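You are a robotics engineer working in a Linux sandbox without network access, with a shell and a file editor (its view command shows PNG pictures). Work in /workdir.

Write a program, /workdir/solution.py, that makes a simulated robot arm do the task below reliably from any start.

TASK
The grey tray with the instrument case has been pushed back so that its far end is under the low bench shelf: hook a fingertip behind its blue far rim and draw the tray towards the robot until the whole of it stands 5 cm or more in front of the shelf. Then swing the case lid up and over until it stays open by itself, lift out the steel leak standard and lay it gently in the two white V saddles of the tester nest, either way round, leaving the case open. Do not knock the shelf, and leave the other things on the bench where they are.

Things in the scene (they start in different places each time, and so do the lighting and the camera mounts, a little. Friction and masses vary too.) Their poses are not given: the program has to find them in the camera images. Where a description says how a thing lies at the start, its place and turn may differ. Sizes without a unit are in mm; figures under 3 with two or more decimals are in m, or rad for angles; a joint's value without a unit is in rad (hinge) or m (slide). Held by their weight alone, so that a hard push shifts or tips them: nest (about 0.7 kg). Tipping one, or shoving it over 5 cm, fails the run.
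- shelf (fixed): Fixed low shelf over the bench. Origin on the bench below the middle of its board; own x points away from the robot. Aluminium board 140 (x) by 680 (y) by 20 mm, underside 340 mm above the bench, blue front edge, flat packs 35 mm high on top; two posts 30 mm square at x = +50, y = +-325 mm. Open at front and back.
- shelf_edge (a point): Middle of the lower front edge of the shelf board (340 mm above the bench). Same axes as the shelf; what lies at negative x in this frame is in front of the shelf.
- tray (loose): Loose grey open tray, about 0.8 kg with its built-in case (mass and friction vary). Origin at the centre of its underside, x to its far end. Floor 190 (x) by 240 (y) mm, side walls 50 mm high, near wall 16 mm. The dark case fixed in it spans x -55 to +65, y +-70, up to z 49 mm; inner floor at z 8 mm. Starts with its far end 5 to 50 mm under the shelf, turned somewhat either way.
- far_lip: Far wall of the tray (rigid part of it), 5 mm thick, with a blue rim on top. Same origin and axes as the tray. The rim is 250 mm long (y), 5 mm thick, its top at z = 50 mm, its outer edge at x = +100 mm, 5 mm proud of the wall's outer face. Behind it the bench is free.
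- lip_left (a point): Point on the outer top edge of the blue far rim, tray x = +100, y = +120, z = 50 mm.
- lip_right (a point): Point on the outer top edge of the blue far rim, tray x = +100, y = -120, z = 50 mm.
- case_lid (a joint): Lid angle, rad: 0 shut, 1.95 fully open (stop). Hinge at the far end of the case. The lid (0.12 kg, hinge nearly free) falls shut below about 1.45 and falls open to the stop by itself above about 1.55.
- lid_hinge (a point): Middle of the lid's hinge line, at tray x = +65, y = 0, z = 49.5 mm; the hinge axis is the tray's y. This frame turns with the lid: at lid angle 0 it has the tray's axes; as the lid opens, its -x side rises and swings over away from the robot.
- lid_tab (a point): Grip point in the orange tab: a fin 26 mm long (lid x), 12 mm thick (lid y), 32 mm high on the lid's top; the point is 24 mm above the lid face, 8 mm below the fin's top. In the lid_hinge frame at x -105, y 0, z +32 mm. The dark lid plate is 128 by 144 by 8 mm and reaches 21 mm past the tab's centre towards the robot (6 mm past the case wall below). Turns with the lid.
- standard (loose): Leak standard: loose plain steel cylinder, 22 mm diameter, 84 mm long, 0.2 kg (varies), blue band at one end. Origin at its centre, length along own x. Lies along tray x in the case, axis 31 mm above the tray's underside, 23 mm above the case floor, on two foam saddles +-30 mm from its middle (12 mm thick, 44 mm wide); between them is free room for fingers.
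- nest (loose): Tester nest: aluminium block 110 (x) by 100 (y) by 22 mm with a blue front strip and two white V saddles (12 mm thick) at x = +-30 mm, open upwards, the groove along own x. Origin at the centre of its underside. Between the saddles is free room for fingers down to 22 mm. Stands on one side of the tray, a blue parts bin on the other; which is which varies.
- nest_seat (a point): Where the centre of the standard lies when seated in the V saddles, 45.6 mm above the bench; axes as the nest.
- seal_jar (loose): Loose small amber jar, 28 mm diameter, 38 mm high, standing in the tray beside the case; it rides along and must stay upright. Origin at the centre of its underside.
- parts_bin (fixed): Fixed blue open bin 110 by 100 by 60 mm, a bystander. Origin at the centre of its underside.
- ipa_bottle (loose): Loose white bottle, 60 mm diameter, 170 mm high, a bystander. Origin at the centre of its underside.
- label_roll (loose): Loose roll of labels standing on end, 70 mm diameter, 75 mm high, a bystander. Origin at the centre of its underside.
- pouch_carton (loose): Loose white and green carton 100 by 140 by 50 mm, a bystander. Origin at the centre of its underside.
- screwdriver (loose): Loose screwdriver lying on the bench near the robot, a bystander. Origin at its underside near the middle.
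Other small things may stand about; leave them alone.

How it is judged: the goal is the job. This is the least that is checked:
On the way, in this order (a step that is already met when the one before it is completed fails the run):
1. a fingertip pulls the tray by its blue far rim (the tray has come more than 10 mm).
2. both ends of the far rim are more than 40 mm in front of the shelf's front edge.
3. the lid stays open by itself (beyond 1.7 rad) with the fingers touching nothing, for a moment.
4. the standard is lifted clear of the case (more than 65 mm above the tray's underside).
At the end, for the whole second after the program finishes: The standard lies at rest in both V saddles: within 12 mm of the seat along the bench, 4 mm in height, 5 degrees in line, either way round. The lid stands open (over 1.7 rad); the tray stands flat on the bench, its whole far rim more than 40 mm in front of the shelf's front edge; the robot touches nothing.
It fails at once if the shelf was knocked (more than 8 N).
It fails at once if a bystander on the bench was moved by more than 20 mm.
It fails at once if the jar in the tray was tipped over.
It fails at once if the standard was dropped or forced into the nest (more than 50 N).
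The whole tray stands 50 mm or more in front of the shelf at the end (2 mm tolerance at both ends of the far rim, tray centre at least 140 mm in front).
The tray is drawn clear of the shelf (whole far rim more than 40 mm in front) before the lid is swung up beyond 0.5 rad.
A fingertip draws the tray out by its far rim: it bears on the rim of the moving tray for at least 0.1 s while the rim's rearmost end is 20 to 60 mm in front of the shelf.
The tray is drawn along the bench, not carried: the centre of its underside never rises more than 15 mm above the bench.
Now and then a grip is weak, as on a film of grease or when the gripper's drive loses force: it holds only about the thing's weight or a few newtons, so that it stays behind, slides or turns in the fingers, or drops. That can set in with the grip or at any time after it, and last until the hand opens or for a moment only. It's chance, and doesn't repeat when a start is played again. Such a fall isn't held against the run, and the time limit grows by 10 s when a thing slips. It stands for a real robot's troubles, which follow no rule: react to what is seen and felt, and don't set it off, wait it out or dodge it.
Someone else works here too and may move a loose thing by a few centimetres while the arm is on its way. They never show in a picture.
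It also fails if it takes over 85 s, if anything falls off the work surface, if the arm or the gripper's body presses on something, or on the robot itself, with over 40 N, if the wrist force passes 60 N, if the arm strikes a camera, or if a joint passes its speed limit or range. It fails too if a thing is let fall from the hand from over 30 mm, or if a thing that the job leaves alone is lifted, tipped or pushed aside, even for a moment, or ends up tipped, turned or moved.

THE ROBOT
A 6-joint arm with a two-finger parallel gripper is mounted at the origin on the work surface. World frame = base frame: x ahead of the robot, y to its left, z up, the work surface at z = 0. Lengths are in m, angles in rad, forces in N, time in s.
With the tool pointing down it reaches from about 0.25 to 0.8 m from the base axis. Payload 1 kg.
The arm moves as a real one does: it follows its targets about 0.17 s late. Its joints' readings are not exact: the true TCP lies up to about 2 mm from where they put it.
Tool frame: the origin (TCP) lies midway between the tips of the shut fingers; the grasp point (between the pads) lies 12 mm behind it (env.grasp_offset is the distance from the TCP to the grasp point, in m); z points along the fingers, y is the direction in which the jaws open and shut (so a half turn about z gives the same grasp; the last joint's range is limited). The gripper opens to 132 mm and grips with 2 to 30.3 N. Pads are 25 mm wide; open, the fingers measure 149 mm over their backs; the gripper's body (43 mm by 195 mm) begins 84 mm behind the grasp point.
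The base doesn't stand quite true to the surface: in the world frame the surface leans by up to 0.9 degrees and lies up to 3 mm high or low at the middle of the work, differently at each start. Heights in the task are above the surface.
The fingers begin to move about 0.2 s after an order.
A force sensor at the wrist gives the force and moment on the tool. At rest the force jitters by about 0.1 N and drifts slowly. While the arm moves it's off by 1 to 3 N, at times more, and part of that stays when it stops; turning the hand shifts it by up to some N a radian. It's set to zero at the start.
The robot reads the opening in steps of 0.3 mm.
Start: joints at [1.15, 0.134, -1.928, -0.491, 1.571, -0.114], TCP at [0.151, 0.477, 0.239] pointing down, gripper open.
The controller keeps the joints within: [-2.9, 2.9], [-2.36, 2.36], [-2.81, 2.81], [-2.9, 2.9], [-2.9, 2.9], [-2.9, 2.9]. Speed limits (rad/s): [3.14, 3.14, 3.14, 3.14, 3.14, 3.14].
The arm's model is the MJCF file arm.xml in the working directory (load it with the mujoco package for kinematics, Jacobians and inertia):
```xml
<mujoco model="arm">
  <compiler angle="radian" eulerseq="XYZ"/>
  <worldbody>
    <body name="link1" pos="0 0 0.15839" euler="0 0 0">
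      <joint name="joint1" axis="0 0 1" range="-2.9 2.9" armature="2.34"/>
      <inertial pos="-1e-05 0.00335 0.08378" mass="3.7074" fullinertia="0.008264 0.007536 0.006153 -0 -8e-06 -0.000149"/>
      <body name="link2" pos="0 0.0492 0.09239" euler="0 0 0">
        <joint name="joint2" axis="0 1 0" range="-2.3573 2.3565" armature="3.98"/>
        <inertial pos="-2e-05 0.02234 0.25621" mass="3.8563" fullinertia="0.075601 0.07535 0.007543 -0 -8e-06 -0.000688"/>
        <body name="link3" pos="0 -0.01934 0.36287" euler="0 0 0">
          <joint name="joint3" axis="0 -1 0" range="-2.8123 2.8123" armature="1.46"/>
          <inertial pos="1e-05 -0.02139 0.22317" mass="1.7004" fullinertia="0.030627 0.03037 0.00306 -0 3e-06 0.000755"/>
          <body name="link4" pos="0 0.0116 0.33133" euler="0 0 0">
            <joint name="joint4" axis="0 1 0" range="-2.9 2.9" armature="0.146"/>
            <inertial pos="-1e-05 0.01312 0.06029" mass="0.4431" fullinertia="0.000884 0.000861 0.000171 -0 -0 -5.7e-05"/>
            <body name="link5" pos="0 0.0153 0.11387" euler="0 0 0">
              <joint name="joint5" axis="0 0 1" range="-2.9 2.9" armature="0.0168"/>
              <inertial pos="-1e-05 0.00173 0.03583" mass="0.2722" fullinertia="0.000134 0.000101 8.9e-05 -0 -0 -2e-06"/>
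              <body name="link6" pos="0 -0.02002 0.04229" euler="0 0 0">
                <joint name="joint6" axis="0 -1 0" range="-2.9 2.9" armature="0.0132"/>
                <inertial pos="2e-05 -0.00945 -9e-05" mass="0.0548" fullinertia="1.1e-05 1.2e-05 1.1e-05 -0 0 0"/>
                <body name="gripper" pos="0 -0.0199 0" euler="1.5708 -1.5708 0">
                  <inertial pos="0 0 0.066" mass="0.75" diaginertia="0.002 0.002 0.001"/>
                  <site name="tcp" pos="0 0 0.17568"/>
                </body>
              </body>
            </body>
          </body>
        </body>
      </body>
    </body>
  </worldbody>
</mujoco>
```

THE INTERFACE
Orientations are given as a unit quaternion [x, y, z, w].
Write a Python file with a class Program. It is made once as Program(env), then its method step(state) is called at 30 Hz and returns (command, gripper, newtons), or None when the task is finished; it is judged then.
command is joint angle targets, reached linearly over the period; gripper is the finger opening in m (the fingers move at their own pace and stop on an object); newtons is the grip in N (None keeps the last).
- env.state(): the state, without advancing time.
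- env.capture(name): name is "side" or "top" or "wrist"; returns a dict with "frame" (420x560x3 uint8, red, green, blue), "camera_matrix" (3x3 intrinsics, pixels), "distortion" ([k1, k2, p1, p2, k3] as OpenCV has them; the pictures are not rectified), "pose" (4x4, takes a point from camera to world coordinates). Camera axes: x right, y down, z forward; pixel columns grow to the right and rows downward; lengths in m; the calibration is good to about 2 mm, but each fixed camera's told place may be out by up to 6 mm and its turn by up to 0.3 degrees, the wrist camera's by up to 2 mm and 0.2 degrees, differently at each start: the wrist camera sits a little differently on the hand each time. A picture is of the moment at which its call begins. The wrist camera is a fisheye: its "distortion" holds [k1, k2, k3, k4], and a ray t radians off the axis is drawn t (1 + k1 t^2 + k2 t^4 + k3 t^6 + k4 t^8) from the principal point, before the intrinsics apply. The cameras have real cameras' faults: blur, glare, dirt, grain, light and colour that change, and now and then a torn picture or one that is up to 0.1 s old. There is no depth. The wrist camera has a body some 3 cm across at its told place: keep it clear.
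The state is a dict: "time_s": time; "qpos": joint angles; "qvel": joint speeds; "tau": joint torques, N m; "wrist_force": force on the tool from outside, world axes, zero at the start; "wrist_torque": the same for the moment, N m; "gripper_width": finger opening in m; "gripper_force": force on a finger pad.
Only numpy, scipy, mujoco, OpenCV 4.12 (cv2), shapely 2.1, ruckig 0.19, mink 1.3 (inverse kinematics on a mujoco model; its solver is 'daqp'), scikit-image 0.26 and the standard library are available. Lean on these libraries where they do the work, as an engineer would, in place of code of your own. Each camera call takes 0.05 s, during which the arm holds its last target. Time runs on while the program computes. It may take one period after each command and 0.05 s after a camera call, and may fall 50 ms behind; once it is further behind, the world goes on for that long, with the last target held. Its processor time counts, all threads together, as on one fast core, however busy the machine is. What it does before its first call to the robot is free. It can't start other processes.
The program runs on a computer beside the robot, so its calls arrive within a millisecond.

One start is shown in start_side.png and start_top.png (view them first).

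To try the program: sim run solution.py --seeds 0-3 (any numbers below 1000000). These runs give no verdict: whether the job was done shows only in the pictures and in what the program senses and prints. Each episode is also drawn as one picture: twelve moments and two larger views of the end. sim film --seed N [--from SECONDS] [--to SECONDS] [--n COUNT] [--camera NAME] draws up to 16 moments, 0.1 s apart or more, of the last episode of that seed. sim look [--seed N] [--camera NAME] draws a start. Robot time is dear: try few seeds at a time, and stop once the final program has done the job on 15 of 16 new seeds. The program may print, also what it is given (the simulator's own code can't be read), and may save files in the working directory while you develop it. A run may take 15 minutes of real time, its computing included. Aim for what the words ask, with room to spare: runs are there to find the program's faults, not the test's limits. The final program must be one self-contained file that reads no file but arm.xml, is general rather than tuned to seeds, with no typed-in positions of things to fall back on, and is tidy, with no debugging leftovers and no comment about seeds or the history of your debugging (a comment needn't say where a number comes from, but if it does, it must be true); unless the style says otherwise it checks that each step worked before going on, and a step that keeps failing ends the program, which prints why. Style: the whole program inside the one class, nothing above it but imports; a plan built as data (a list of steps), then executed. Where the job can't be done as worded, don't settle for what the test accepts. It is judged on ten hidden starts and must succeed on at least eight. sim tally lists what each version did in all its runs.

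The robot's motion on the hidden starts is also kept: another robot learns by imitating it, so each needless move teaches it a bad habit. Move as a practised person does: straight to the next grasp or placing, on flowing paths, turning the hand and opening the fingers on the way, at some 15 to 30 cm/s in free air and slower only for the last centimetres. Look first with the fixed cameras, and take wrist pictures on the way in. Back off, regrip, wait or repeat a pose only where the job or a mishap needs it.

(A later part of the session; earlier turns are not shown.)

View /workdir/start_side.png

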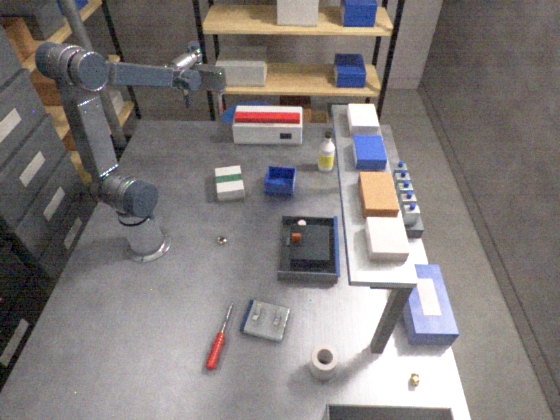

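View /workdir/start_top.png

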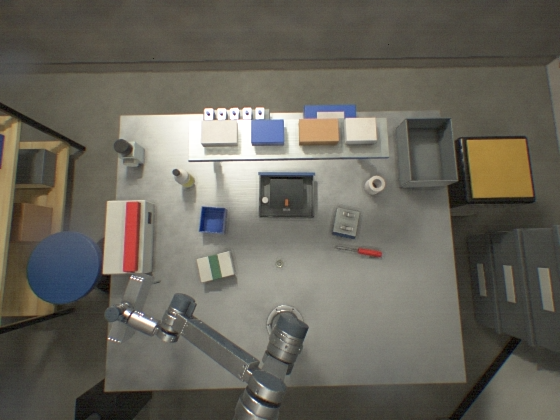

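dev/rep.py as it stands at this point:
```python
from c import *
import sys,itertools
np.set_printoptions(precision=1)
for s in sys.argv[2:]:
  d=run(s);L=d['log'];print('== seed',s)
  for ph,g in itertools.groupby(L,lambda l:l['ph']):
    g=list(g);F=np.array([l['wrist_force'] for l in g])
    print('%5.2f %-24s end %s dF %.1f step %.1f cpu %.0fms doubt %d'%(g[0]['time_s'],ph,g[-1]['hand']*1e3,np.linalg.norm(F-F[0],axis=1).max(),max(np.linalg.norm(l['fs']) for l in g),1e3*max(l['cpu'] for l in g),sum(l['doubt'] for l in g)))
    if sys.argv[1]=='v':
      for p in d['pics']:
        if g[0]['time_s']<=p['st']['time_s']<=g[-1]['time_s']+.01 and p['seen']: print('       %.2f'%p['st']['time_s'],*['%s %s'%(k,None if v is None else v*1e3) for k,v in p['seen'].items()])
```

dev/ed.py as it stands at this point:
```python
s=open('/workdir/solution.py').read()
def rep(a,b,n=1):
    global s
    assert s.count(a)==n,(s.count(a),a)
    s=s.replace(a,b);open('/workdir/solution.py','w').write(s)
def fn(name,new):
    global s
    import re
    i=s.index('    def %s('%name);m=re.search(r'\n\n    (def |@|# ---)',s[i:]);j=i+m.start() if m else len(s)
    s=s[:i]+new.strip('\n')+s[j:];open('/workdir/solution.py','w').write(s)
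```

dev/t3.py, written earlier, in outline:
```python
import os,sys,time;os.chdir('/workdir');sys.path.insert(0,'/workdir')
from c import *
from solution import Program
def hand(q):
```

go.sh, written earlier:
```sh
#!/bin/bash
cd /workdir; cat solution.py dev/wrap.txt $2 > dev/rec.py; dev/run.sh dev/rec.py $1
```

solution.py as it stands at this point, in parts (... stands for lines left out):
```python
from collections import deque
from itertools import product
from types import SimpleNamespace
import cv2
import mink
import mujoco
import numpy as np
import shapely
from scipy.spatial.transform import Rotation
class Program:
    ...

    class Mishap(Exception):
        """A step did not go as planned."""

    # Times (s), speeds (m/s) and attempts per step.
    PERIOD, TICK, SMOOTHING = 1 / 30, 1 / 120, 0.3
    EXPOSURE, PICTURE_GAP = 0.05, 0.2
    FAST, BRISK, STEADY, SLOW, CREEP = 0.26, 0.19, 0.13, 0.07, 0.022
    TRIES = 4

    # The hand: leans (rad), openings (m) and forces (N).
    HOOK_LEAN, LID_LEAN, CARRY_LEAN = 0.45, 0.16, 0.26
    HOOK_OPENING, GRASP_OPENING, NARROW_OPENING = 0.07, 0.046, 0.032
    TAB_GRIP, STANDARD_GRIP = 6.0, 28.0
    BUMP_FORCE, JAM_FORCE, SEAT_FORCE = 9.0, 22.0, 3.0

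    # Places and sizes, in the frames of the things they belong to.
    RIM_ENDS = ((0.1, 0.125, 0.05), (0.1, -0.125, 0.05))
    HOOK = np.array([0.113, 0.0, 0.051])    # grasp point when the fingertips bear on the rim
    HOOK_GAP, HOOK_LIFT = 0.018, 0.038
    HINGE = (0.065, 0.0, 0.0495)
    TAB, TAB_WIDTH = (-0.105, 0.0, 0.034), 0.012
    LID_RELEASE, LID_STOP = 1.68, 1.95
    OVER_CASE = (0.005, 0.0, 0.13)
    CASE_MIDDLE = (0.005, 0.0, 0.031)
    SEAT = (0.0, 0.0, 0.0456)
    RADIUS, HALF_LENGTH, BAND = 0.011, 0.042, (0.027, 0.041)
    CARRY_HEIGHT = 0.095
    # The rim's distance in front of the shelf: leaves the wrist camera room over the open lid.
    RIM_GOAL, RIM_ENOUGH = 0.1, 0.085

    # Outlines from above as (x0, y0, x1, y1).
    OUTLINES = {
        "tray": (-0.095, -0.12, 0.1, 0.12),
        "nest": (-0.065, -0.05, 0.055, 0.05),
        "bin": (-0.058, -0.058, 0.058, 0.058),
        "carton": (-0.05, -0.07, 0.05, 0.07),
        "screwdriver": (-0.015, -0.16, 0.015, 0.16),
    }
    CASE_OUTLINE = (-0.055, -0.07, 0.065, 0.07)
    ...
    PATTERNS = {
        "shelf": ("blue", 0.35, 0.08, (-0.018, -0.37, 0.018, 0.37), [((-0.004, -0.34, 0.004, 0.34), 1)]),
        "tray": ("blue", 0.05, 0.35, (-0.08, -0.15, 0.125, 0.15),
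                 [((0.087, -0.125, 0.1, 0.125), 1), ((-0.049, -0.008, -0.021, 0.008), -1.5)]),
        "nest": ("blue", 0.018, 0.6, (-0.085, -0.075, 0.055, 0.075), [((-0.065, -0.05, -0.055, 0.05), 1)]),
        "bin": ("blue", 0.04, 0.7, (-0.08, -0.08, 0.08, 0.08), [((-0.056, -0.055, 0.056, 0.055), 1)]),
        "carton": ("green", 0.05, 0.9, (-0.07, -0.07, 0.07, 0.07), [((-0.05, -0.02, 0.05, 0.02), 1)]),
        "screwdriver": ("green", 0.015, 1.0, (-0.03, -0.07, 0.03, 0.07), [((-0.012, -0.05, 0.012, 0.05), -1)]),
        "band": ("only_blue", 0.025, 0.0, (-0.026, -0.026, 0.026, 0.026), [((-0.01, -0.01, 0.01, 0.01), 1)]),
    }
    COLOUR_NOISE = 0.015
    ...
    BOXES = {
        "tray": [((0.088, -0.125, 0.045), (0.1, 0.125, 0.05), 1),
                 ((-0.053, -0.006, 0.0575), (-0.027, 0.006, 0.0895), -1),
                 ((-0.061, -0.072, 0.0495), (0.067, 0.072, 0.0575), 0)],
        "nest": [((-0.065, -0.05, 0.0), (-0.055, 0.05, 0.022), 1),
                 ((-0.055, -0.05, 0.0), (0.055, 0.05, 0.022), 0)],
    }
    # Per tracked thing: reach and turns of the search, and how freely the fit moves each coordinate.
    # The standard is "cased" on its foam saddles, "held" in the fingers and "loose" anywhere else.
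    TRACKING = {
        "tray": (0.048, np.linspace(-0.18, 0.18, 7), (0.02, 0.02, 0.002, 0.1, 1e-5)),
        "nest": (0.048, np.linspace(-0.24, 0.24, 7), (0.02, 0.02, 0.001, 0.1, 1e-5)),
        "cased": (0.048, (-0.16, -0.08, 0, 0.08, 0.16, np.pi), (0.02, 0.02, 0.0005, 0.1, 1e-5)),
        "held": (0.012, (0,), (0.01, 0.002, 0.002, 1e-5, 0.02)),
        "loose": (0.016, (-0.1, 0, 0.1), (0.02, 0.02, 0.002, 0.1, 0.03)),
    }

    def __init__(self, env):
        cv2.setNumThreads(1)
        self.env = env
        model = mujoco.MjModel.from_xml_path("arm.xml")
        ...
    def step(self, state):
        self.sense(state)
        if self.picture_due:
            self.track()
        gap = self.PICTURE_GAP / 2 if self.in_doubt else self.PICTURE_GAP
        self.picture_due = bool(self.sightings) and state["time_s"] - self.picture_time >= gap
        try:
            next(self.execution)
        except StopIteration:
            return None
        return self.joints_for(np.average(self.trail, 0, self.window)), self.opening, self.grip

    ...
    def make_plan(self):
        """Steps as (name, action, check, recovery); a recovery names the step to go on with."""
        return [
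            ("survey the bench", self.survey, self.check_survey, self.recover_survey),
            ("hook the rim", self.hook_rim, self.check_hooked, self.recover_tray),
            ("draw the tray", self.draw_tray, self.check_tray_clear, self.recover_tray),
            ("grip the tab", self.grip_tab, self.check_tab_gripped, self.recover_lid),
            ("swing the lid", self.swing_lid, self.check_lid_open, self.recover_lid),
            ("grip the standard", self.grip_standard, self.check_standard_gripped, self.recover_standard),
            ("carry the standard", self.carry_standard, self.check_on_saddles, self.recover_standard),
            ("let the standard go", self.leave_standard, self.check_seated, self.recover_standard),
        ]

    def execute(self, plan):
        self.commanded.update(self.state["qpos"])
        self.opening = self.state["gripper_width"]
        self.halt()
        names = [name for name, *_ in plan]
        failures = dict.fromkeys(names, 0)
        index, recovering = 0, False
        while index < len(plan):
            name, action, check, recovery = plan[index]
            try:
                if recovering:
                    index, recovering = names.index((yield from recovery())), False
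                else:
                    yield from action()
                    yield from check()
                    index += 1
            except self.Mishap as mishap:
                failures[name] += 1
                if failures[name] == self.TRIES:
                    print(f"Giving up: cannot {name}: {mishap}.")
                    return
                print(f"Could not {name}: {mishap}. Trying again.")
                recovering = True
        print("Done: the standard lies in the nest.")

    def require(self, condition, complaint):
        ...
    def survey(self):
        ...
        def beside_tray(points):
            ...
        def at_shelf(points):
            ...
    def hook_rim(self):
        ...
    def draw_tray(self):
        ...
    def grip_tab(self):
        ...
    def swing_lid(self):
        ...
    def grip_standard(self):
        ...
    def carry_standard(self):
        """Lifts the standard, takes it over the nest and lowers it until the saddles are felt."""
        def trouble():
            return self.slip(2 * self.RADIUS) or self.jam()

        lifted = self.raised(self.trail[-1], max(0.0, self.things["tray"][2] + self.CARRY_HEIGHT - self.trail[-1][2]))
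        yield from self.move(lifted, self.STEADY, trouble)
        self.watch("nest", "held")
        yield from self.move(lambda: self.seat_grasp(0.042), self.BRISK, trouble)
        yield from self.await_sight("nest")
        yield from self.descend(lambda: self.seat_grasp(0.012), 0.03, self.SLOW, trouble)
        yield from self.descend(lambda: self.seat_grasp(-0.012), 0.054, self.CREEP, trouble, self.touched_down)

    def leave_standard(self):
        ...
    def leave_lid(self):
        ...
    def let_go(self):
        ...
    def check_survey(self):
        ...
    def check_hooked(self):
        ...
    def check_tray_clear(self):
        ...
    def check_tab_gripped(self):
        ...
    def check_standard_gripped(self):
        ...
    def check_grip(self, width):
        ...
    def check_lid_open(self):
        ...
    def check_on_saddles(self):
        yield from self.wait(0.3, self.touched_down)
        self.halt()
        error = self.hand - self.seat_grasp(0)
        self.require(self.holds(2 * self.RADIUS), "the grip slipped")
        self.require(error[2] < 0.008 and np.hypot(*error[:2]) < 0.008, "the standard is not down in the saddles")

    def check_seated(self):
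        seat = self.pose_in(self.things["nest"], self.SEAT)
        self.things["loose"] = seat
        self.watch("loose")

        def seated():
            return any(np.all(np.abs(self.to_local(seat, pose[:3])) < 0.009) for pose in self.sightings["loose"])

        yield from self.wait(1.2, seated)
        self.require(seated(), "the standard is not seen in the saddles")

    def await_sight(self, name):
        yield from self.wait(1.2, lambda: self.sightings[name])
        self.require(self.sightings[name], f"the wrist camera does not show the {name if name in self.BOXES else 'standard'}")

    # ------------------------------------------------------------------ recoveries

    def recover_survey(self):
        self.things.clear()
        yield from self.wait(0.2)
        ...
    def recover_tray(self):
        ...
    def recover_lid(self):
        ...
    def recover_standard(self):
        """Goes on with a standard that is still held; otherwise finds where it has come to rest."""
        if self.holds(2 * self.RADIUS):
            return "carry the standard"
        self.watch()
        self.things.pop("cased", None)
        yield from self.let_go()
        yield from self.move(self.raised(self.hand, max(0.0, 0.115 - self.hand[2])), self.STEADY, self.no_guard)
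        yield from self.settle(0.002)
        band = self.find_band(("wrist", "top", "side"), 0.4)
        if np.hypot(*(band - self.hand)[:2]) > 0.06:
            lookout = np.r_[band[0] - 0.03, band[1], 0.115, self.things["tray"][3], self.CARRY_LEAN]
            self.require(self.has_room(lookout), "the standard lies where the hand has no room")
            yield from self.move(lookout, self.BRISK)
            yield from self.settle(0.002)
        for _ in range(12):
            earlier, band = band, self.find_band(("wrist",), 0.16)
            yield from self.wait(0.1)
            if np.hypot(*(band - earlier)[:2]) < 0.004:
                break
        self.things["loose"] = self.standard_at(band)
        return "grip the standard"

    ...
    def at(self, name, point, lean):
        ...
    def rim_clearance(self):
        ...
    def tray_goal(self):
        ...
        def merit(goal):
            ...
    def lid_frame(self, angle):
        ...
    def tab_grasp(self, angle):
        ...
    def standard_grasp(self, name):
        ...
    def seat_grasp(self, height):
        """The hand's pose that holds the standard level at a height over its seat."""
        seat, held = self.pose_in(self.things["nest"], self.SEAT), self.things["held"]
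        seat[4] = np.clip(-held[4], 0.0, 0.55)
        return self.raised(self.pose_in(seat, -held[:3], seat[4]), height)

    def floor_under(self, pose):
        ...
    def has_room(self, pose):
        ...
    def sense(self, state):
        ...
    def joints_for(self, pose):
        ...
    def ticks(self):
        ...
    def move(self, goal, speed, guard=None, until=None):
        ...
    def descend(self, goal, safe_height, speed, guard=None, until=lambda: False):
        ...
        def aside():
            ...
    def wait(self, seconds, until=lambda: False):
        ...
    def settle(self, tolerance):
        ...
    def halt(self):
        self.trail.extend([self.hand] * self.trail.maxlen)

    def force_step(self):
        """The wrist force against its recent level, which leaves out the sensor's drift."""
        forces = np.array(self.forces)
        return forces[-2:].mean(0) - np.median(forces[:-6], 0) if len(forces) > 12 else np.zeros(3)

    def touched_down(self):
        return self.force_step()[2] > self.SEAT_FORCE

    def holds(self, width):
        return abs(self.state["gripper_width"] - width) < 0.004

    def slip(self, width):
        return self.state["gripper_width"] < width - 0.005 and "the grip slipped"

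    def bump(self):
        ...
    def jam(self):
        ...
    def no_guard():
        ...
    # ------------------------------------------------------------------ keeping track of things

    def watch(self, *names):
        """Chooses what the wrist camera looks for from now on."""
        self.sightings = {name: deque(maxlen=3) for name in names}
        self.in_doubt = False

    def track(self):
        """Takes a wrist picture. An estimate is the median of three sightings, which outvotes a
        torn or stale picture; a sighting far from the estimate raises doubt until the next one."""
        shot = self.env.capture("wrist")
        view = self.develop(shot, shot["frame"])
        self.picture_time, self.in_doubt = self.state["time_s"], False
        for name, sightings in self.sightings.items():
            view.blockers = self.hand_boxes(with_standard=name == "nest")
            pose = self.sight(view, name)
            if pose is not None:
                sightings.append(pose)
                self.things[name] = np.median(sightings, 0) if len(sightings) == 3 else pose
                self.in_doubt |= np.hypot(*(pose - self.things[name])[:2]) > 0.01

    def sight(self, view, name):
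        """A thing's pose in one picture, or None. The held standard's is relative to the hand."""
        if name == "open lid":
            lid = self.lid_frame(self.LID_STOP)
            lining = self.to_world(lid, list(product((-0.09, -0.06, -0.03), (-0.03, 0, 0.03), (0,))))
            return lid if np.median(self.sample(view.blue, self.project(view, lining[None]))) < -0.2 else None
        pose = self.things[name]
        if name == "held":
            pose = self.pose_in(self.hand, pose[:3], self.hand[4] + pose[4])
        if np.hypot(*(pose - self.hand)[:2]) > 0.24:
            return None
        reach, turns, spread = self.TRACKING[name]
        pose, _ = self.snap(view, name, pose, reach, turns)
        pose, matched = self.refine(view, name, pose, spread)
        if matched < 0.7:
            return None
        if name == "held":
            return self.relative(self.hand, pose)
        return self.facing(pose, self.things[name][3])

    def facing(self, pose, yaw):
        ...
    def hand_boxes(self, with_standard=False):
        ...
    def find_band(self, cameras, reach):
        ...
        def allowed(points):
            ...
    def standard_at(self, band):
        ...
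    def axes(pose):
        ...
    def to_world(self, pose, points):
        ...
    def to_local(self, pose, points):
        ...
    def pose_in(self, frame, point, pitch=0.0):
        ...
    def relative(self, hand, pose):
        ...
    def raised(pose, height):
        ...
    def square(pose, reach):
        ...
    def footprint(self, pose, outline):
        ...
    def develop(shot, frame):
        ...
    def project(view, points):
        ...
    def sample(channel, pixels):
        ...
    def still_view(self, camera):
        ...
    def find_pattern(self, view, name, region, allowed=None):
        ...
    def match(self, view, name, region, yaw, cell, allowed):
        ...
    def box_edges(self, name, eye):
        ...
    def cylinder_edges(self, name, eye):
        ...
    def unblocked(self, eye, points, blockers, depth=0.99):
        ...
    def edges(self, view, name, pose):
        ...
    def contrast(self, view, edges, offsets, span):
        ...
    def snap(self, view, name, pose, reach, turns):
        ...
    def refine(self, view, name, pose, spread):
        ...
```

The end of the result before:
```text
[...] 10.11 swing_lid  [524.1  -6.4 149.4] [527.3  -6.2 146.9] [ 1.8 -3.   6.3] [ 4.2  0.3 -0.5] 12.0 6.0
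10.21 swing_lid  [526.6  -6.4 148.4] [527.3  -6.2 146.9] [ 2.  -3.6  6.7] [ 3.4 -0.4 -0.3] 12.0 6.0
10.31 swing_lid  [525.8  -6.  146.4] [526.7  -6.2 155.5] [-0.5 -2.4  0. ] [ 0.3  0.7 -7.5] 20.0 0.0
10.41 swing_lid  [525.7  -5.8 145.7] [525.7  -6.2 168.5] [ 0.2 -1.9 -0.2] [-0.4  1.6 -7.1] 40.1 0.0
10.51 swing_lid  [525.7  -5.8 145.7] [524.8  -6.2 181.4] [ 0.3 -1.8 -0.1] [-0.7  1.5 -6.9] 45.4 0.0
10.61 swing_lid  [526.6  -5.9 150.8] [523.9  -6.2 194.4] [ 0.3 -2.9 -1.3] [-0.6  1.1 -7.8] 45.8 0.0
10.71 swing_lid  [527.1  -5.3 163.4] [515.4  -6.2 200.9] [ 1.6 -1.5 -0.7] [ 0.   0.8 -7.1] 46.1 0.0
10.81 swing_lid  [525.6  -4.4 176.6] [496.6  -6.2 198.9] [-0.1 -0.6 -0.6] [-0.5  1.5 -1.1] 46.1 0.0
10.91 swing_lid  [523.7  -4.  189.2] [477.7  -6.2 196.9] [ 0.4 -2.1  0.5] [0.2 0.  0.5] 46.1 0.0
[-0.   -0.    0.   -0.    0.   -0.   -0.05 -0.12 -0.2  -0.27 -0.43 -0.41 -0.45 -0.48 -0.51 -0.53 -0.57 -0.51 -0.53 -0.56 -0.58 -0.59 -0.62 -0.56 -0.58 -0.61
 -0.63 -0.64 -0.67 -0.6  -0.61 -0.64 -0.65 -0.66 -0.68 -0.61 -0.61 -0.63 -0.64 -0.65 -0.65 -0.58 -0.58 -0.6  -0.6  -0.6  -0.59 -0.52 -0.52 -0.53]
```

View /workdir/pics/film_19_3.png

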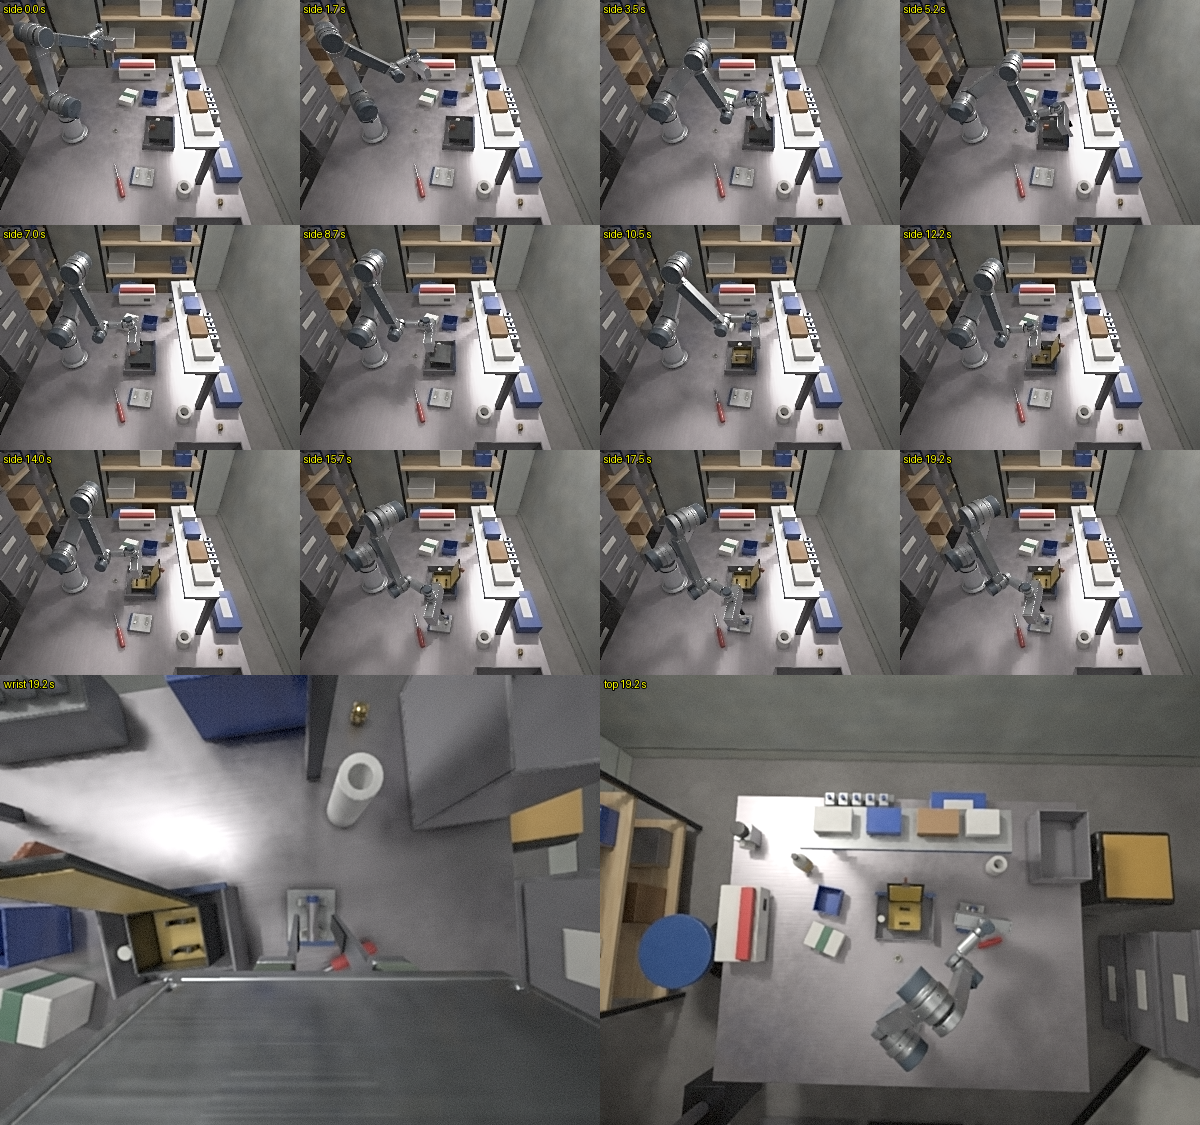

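```bash
cd /workdir/dev; python rep.py v 5 | tail -24; python - <<'E'
from ed import *
rep("0.07, 0.022","0.07, 0.016")
rep("9.0, 22.0, 3.0","9.0, 22.0, 1.8")
rep("self.picture_due = bool(self.sightings) and state","self.picture_due = any(map(self.in_range, self.sightings)) and state")
rep('''        if np.hypot(*(pose - self.hand)[:2]) > 0.24:
            return None
''','')
rep("            pose = self.sight(view, name)\n","            pose = self.sight(view, name) if self.in_range(name) else None\n")
rep("    def track(self):",'''    def in_range(self, name):
        return name not in self.BOXES or np.hypot(*(self.things[name] - self.hand)[:2]) < 0.24

    def track(self):''')
rep("self.seat_grasp(0.012), 0.03,","self.seat_grasp(0.009), 0.033,")
rep("self.seat_grasp(-0.012), 0.054,","self.seat_grasp(-0.018), 0.06,")
fn("touched_down",'''
    def touched_down(self):
        jitter = np.median(np.abs(np.diff(self.forces, axis=0))[:, 2]) if len(self.forces) > 1 else 0
        return self.force_step()[2] > max(self.SEAT_FORCE, 4 * jitter)
''')
E
cat > flt.sh <<'E'
#!/bin/bash
# flt.sh seed phase delay
cat > /workdir/dev/fault.txt <<F
    def fault(s,r):
        t=s.state['time_s']
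        if not hasattr(s,'tf') and s.ph=='$2' and t-s.t0>$3: s.tf=t;print('fault at',t)
        if hasattr(s,'tf') and t-s.tf<.45: return r[0],(.015 if 'lid' in '$2' else .025),r[2]
        return r
F
/workdir/dev/go.sh $1 dev/fault.txt
E
chmod +x flt.sh; ./flt.sh 6 swing_lid 0.7; ./flt.sh 7 carry_standard 0.3; ./flt.sh 8 carry_standard 1.4
```

```text
       12.12 cased [431.5  50.3  27.9  -2.7  -0. ]
       12.38 cased [431.5  50.7  27.8 -14.5  -0. ]
12.56 check_standard_gripped   end [432.   50.   28.6   8.9 261.3] dF 2.0 step 1.1 cpu 1ms doubt 0
12.99 carry_standard           end [ 504.4 -336.2   38.7 -298.3  249.9] dF 6.1 step 3.5 cpu 37ms doubt 0
       13.53 nest None held [  -0.8   -0.9   -3.     0.  -258.1]
       13.78 nest None held [  -1.2   -2.1   -3.2    0.  -261.1]
       14.03 nest None held [  -1.4   -2.2   -3.8    0.  -263.6]
       14.28 nest None held [  -1.7   -2.    -4.1    0.  -259.2]
       14.53 nest None held [  -1.7   -1.9   -4.     0.  -259.5]
       14.78 nest [ 504.9 -337.1   -1.4 -296.1   -0. ] held [  -1.9   -2.3   -4.6    0.  -256.5]
       15.03 nest [ 504.5 -337.1   -2.9 -303.8   -0. ] held [  -2.    -2.4   -4.6    0.  -255.6]
       15.28 nest [ 504.3 -337.5   -4.6 -292.3   -0. ] held [  -2.1   -2.6   -5.2    0.  -252.8]
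       15.53 nest [ 504.7 -336.6   -4.8 -324.6   -0. ] held [  -2.    -2.5   -5.1    0.  -251.9]
       15.78 nest [ 502.9 -337.7   -5.7 -296.3   -0. ] held [  -2.1   -2.5   -5.4    0.  -249.7]
       16.02 nest [ 502.4 -338.8   -6.2 -299.1   -0. ] held [  -2.1   -2.4   -5.2    0.  -248.8]
       16.27 nest [ 502.3 -338.5   -7.1 -300.8   -0. ] held [  -2.1   -2.2   -5.5    0.  -247.8]
       16.52 nest [ 502.2 -338.6   -7.1 -298.2   -0. ] held [  -2.1   -2.4   -5.3    0.  -247.3]
       16.77 nest [ 502.1 -338.3   -8.1 -298.2   -0. ] held [  -2.    -2.4   -5.1    0.  -248.1]
       17.02 nest [ 502.2 -338.2   -8.5 -299.1   -0. ] held [  -2.    -2.3   -5.1    0.  -249.1]
17.24 check_on_saddles         end [ 504.5 -336.9   38.  -298.3  251.7] dF 1.6 step 3.3 cpu 25ms doubt 0
       17.27 nest [ 502.3 -338.    -9.6 -299.4   -0. ] held [  -1.9   -2.3   -5.2    0.  -246.9]
17.36 leave_standard           end [ 506.1 -338.6   87.5 -297.6  258.7] dF 8.2 step 7.6 cpu 1ms doubt 0
18.32 check_seated             end [ 505.7 -338.3   91.9 -297.7  257.8] dF 0.7 step 1.2 cpu 10ms doubt 0
       18.39 loose [ 506.2 -332.8   37.1 -484.6   -5. ]
seed 6: ran (23.79 s, 0.23 s of it while the program computed)
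  peaks (forces smoothed over 0.04 s; joint_speed as a share of its limit): {'wrist_N': 6.24, 'joint_speed': 0.27}
  printed:
    fault at 9.0083
    Could not swing the lid: the grip slipped. Trying again.
    Done: the standard lies in the nest.
seed 6 drawn, picture: /workdir/pics/film_20_6.png
1 run
seed 7: ran (24.67 s, 0.18 s of it while the program computed)
  peaks (forces smoothed over 0.04 s; joint_speed as a share of its limit): {'wrist_N': 9.08, 'joint_speed': 0.25}
  printed:
    fault at 13.3833
    Could not carry the standard: the grip slipped. Trying again.
    Done: the standard lies in the nest.
seed 7 drawn, picture: /workdir/pics/film_21_7.png
1 run
seed 8: ran (23.25 s, 0.18 s of it while the program computed)
  peaks (forces smoothed over 0.04 s; joint_speed as a share of its limit): {'wrist_N': 6.3, 'joint_speed': 0.25}; upsets: ['nest was moved 16 mm at 14.9 s']
  printed:
    fault at 14.8
    Could not carry the standard: the grip slipped. Trying again.
    Done: the standard lies in the nest.
seed 8 drawn, picture: /workdir/pics/film_22_8.png
1 run
```

```bash
cd /workdir/dev; python rep.py v 8 | sed -n '/carry_standard/,$p' | grep -v 'nest None' | cut -c1-150; cat > t5.py <<'E'
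from t3 import *
def setup(p,ws=False):
    P.state=p['st'];P.hand=p['hand'];P.things=dict(p['things']);P.band_side=p['side'];v=P.develop(p,p['frame']);v.blockers=P.hand_boxes(ws);return v
if __name__=='__main__':
 ims=[]
 for s in (2,3,5,8):
  d=run(s);w=[p for p in d['pics'] if p['seen'].get('held') is not None]
  for p in (w[0],w[-3]): ims.append(lab(cv2.resize(gam(p['frame'])[185:251,278:344],(330,330),interpolation=cv2.INTER_CUBIC),str(p['seen']['held']*1e3)))
  v=setup(p);h=p['seen']['held'];ims.append(draw(p,v,'held',P.pose_in(P.hand,h[:3],P.hand[4]+h[4])))
  v=setup(p,1);ims.append(draw(p,v,'nest',p['seen']['nest']))
  p=d['pics'][-1];v=setup(p);ims.append(draw(p,v,'loose',p['seen']['loose']))
 save('a',tile(ims,5))
E
python t5.py
```

View /workdir/pics/a.png

```text
13.40 carry_standard           end [485.7 257.3  90.6 104.1 258.6] dF 4.9 step 4.3 cpu 37ms doubt 0
       13.93 held [  -0.3   -1.8   -1.1    0.  -259.9]
       14.18 held [  -0.2   -1.8   -1.6    0.  -258.1]
       14.43 held [  -0.4   -1.7   -2.6    0.  -253.8]
       14.68 nest [485.3 312.8  -1.8 111.4   0. ] held [  -0.7   -1.8   -2.2    0.  -253.4]
       14.93 nest [494.1 328.2  -2.9 118.2   0. ] held [  -0.8   -2.2   -2.8    0.  -254.3]
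       15.18 nest [494.7 327.7  -4.  116.5   0. ] held None
       15.43 nest [495.2 327.4  -3.7 122.2   0. ] held None
15.55 recover_standard         end [485.6 263.7 114.5 106.1 254.7] dF 3.9 step 1.9 cpu 39ms doubt 0
16.85 grip_standard            end [495.8 252.5  24.4 -52.4 262.8] dF 9.1 step 6.3 cpu 74ms doubt 0
       16.92 loose [495.6 265.1   7.  -21.7 -15. ]
       17.17 loose [495.3 265.3   7.1 -39.6 -22.3]
       17.42 loose [ 495.2  267.5    6.8 -107.8  -27.7]
       17.67 loose [494.8 265.6   6.7 -59.7 -30. ]
       17.92 loose [494.6 265.4   6.6 -50.4 -42.2]
18.17 check_standard_gripped   end [495.  251.5  15.6 -61.8 260.2] dF 2.8 step 2.2 cpu 14ms doubt 0
       18.17 loose [496.  260.2   5.8 -17.5 -37.1]
18.58 carry_standard           end [496.4 329.   51.9 116.2 314.3] dF 4.8 step 4.5 cpu 34ms doubt 0
       19.22 nest [495.2 328.   -4.  116.3   0. ] held [  -2.8   -0.5   -7.9    0.  -303.2]
       19.47 nest [495.3 328.3  -4.5 118.3   0. ] held [  -2.9   -0.7   -7.9    0.  -306.5]
       19.72 nest [495.7 327.5  -4.3 116.3   0. ] held [  -2.7   -0.5   -7.9    0.  -311.2]
       19.97 nest [495.7 328.1  -4.9 115.5   0. ] held [  -2.7   -0.3   -7.8    0.  -315.1]
       20.22 nest [495.6 328.2  -4.8 109.8  -0. ] held [  -2.8   -0.4   -7.9    0.  -319.2]
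       20.47 nest [495.8 328.3  -5.5 105.2   0. ] held [  -3.    -0.5   -8.4    0.  -321.6]
       20.72 nest [495.8 328.4  -5.5 109.1  -0. ] held [  -3.    -0.6   -8.4    0.  -326.4]
20.87 leave_standard           end [498.  330.2 102.1 115.8 320.5] dF 5.1 step 7.3 cpu 2ms doubt 0
21.83 check_seated             end [497.5 329.9 106.5 115.9 319.4] dF 0.8 step 0.8 cpu 14ms doubt 0
       21.90 loose [497.  327.6  40.7 108.2 -14.6]
```

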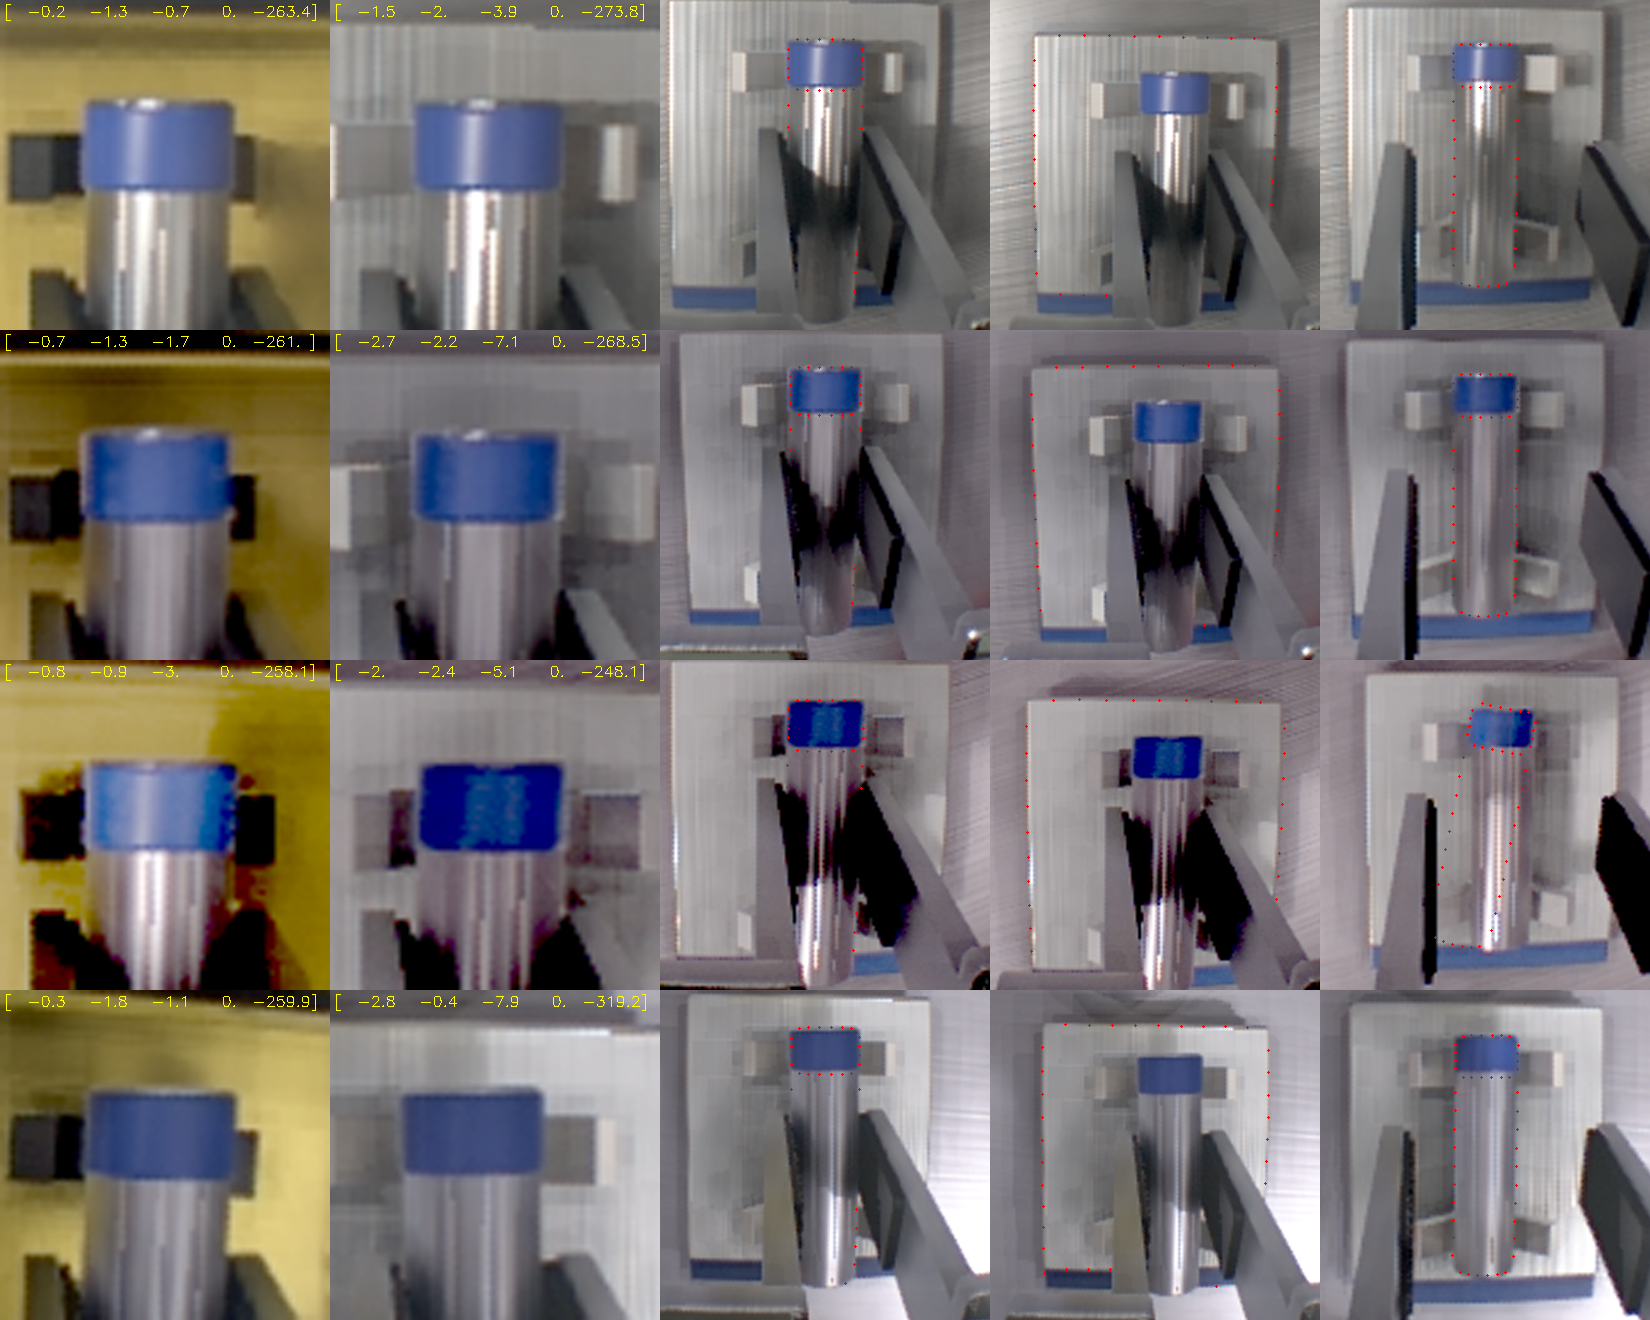

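```bash
cd /workdir/dev; cat > t6.py <<'E'
from t5 import *
for band in ((.027,.041),(.0285,.041),(.029,.041),(.028,.040)):
  P.BAND=band;print(band)
  for s in (2,3,4,5,6):
    w=[p for p in run(s)['pics'] if p['seen'].get('held') is not None];h=w[0]['things']['held']
    for p in w:
        v=setup(p);P.things['held']=h;r=P.sight(v,'held');h=h if r is None else r
    print('  ',s,h*1e3)
E
python t6.py; python - <<'E'
from ed import *
rep("(0.027, 0.041)","(0.029, 0.041)")
rep('''    # The standard is "cased" on its foam saddles, "held" in the fingers and "loose" anywhere else.''','''    # The standard is "cased" on its foam, "held" in the fingers, "seated" in the nest, or "loose".''')
rep('''        "loose": (0.016''','''        "seated": (0.008, (0,), (0.01, 0.01, 0.002, 0.01, 1e-5)),
        "loose": (0.016''')
fn("check_seated",'''
    def check_seated(self):
        self.require((yield from self.seen_seated(1.2)), "the standard is not seen in the saddles")

    def seen_seated(self, seconds):
        seat = self.things["seated"] = self.pose_in(self.things["nest"], self.SEAT)

        def seated():
            return any(np.all(np.abs(self.to_local(seat, pose[:3])) < (0.009, 0.005, 0.006))
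                       for pose in self.sightings["seated"])

        self.watch("seated")
        yield from self.wait(seconds, seated)
        return seated()
''')
rep('''        band = self.find_band(("wrist", "top", "side"), 0.4)
''','''        if (yield from self.seen_seated(0.1)):
            return None
        self.watch()
        band = self.find_band(("wrist", "top", "side"), 0.4)
''')
rep('''a recovery names the step to go on with."""''','''a recovery names the step to go on with,
        or None if it finds the job done."""''')
rep("names = [name for name, *_ in plan]","names = [name for name, *_ in plan] + [None]")
rep("        seat[4] = np.clip(-held[4], 0.0, 0.55)\n","        seat[4] = np.clip(np.clip(self.CARRY_LEAN, -held[4] - 0.03, -held[4] + 0.03), 0.0, 0.55)\n")
E
./flt.sh 9 carry_standard 0.62; ./flt.sh 10 carry_standard 0.85; ./flt.sh 11 carry_standard 2.6;  ./flt.sh 12 swing_lid 1.45
```

```text
(0.027, 0.041)
   2 [  -2.3   -2.3   -5.5    0.  -289.5]
   3 [  -3.3   -2.5   -8.3    0.  -283.3]
   4 [  -2.9   -2.6   -8.1    0.  -320.5]
   5 [  -2.2   -2.4   -6.     0.  -245.9]
   6 [  -3.3   -2.5   -7.4    0.  -272.6]
(0.0285, 0.041)
   2 [  -2.1   -1.8   -2.6    0.  -278.5]
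   3 [  -2.9   -1.9   -5.5    0.  -264.6]
   4 [  -2.3   -1.9   -4.3    0.  -301.7]
   5 [  -1.2   -1.6   -1.     0.  -227.8]
   6 [  -2.4   -1.7   -3.     0.  -250.2]
(0.029, 0.041)
   2 [  -1.7   -1.5   -0.6    0.  -273.7]
   3 [  -2.6   -1.6   -4.     0.  -257.2]
   4 [  -1.7   -1.5   -2.     0.  -290.2]
   5 [  -0.5   -1.2    1.3    0.  -219.3]
   6 [  -2.    -1.4   -1.4    0.  -239.6]
(0.028, 0.04)
   2 [  -0.7   -1.5   -0.9    0.  -272.8]
   3 [  -1.6   -1.6   -4.2    0.  -257. ]
   4 [  -0.7   -1.5   -2.2    0.  -291.3]
   5 [   0.4   -1.2    1.1    0.  -220.8]
   6 [  -1.    -1.4   -1.5    0.  -242.5]
seed 9: stopped at 36.15 s: the program stopped with an error, or used up its computing time (36.15 s, 0.18 s of it while the program computed)
  peaks (forces smoothed over 0.04 s; joint_speed as a share of its limit): {'wrist_N': 42.8, 'joint_speed': 0.27}
  printed:
    Traceback (most recent call last):
      File "/workdir/dev/rec.py", line 931, in step
    OSError: [Errno 27] File too large
    fault at 13.8
    Could not carry the standard: the grip slipped. Trying again.
    Could not grip the standard: the fingers closed to 5 mm. Trying again.
    Could not grip the standard: the hand met something. Trying again.
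    Could not carry the standard: the standard is not down in the saddles. Trying again.
    Could not carry the standard: the wrist camera does not show the nest. Trying again.
    Could not grip the standard: the hand met something. Trying again.
    Giving up: cannot carry the standard: the wrist camera does not show the nest.
seed 9 drawn, picture: /workdir/pics/film_23_9.png
1 run
seed 10: ran (34.22 s, 0.27 s of it while the program computed)
  peaks (forces smoothed over 0.04 s; joint_speed as a share of its limit): {'wrist_N': 5.63, 'joint_speed': 0.29}
  printed:
    fault at 14.4
    Could not carry the standard: the grip slipped. Trying again.
    Could not grip the standard: the fingers closed to 27 mm. Trying again.
    Could not grip the standard: the fingers closed to 27 mm. Trying again.
    Could not grip the standard: the fingers closed to 27 mm. Trying again.
    Giving up: cannot grip the standard: the fingers closed to 27 mm.
seed 10 drawn, picture: /workdir/pics/film_24_10.png
1 run
seed 11: ran (19.57 s, 0.21 s of it while the program computed)
  peaks (forces smoothed over 0.04 s; joint_speed as a share of its limit): {'wrist_N': 8.91, 'joint_speed': 0.29}
  printed:
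    fault at 15.5583
    Could not carry the standard: the grip slipped. Trying again.
    Could not carry the standard: the standard lies where the hand has no room. Trying again.
    Could not carry the standard: the standard lies where the hand has no room. Trying again.
    Giving up: cannot carry the standard: the standard lies where the hand has no room.
seed 11 drawn, picture: /workdir/pics/film_25_11.png
1 run
seed 12: ran (27.61 s, 0.21 s of it while the program computed)
  peaks (forces smoothed over 0.04 s; joint_speed as a share of its limit): {'wrist_N': 9.87, 'joint_speed': 0.3}
  printed:
    fault at 9.575
    Could not swing the lid: the lid did not stay open. Trying again.
    Done: the standard lies in the nest.
seed 12 drawn, picture: /workdir/pics/film_26_12.png
1 run
sh: -c: line 1: syntax error near unexpected token `('
sh: -c: line 1: `mv f='/workdir/data/run_%d.pkl'%time.time_ns();pickle.dump(dict(log=s.log,pics=s.pics,things=s.things),open(f,'wb'));print(f);return /workdir/data/s9.pkl'
```

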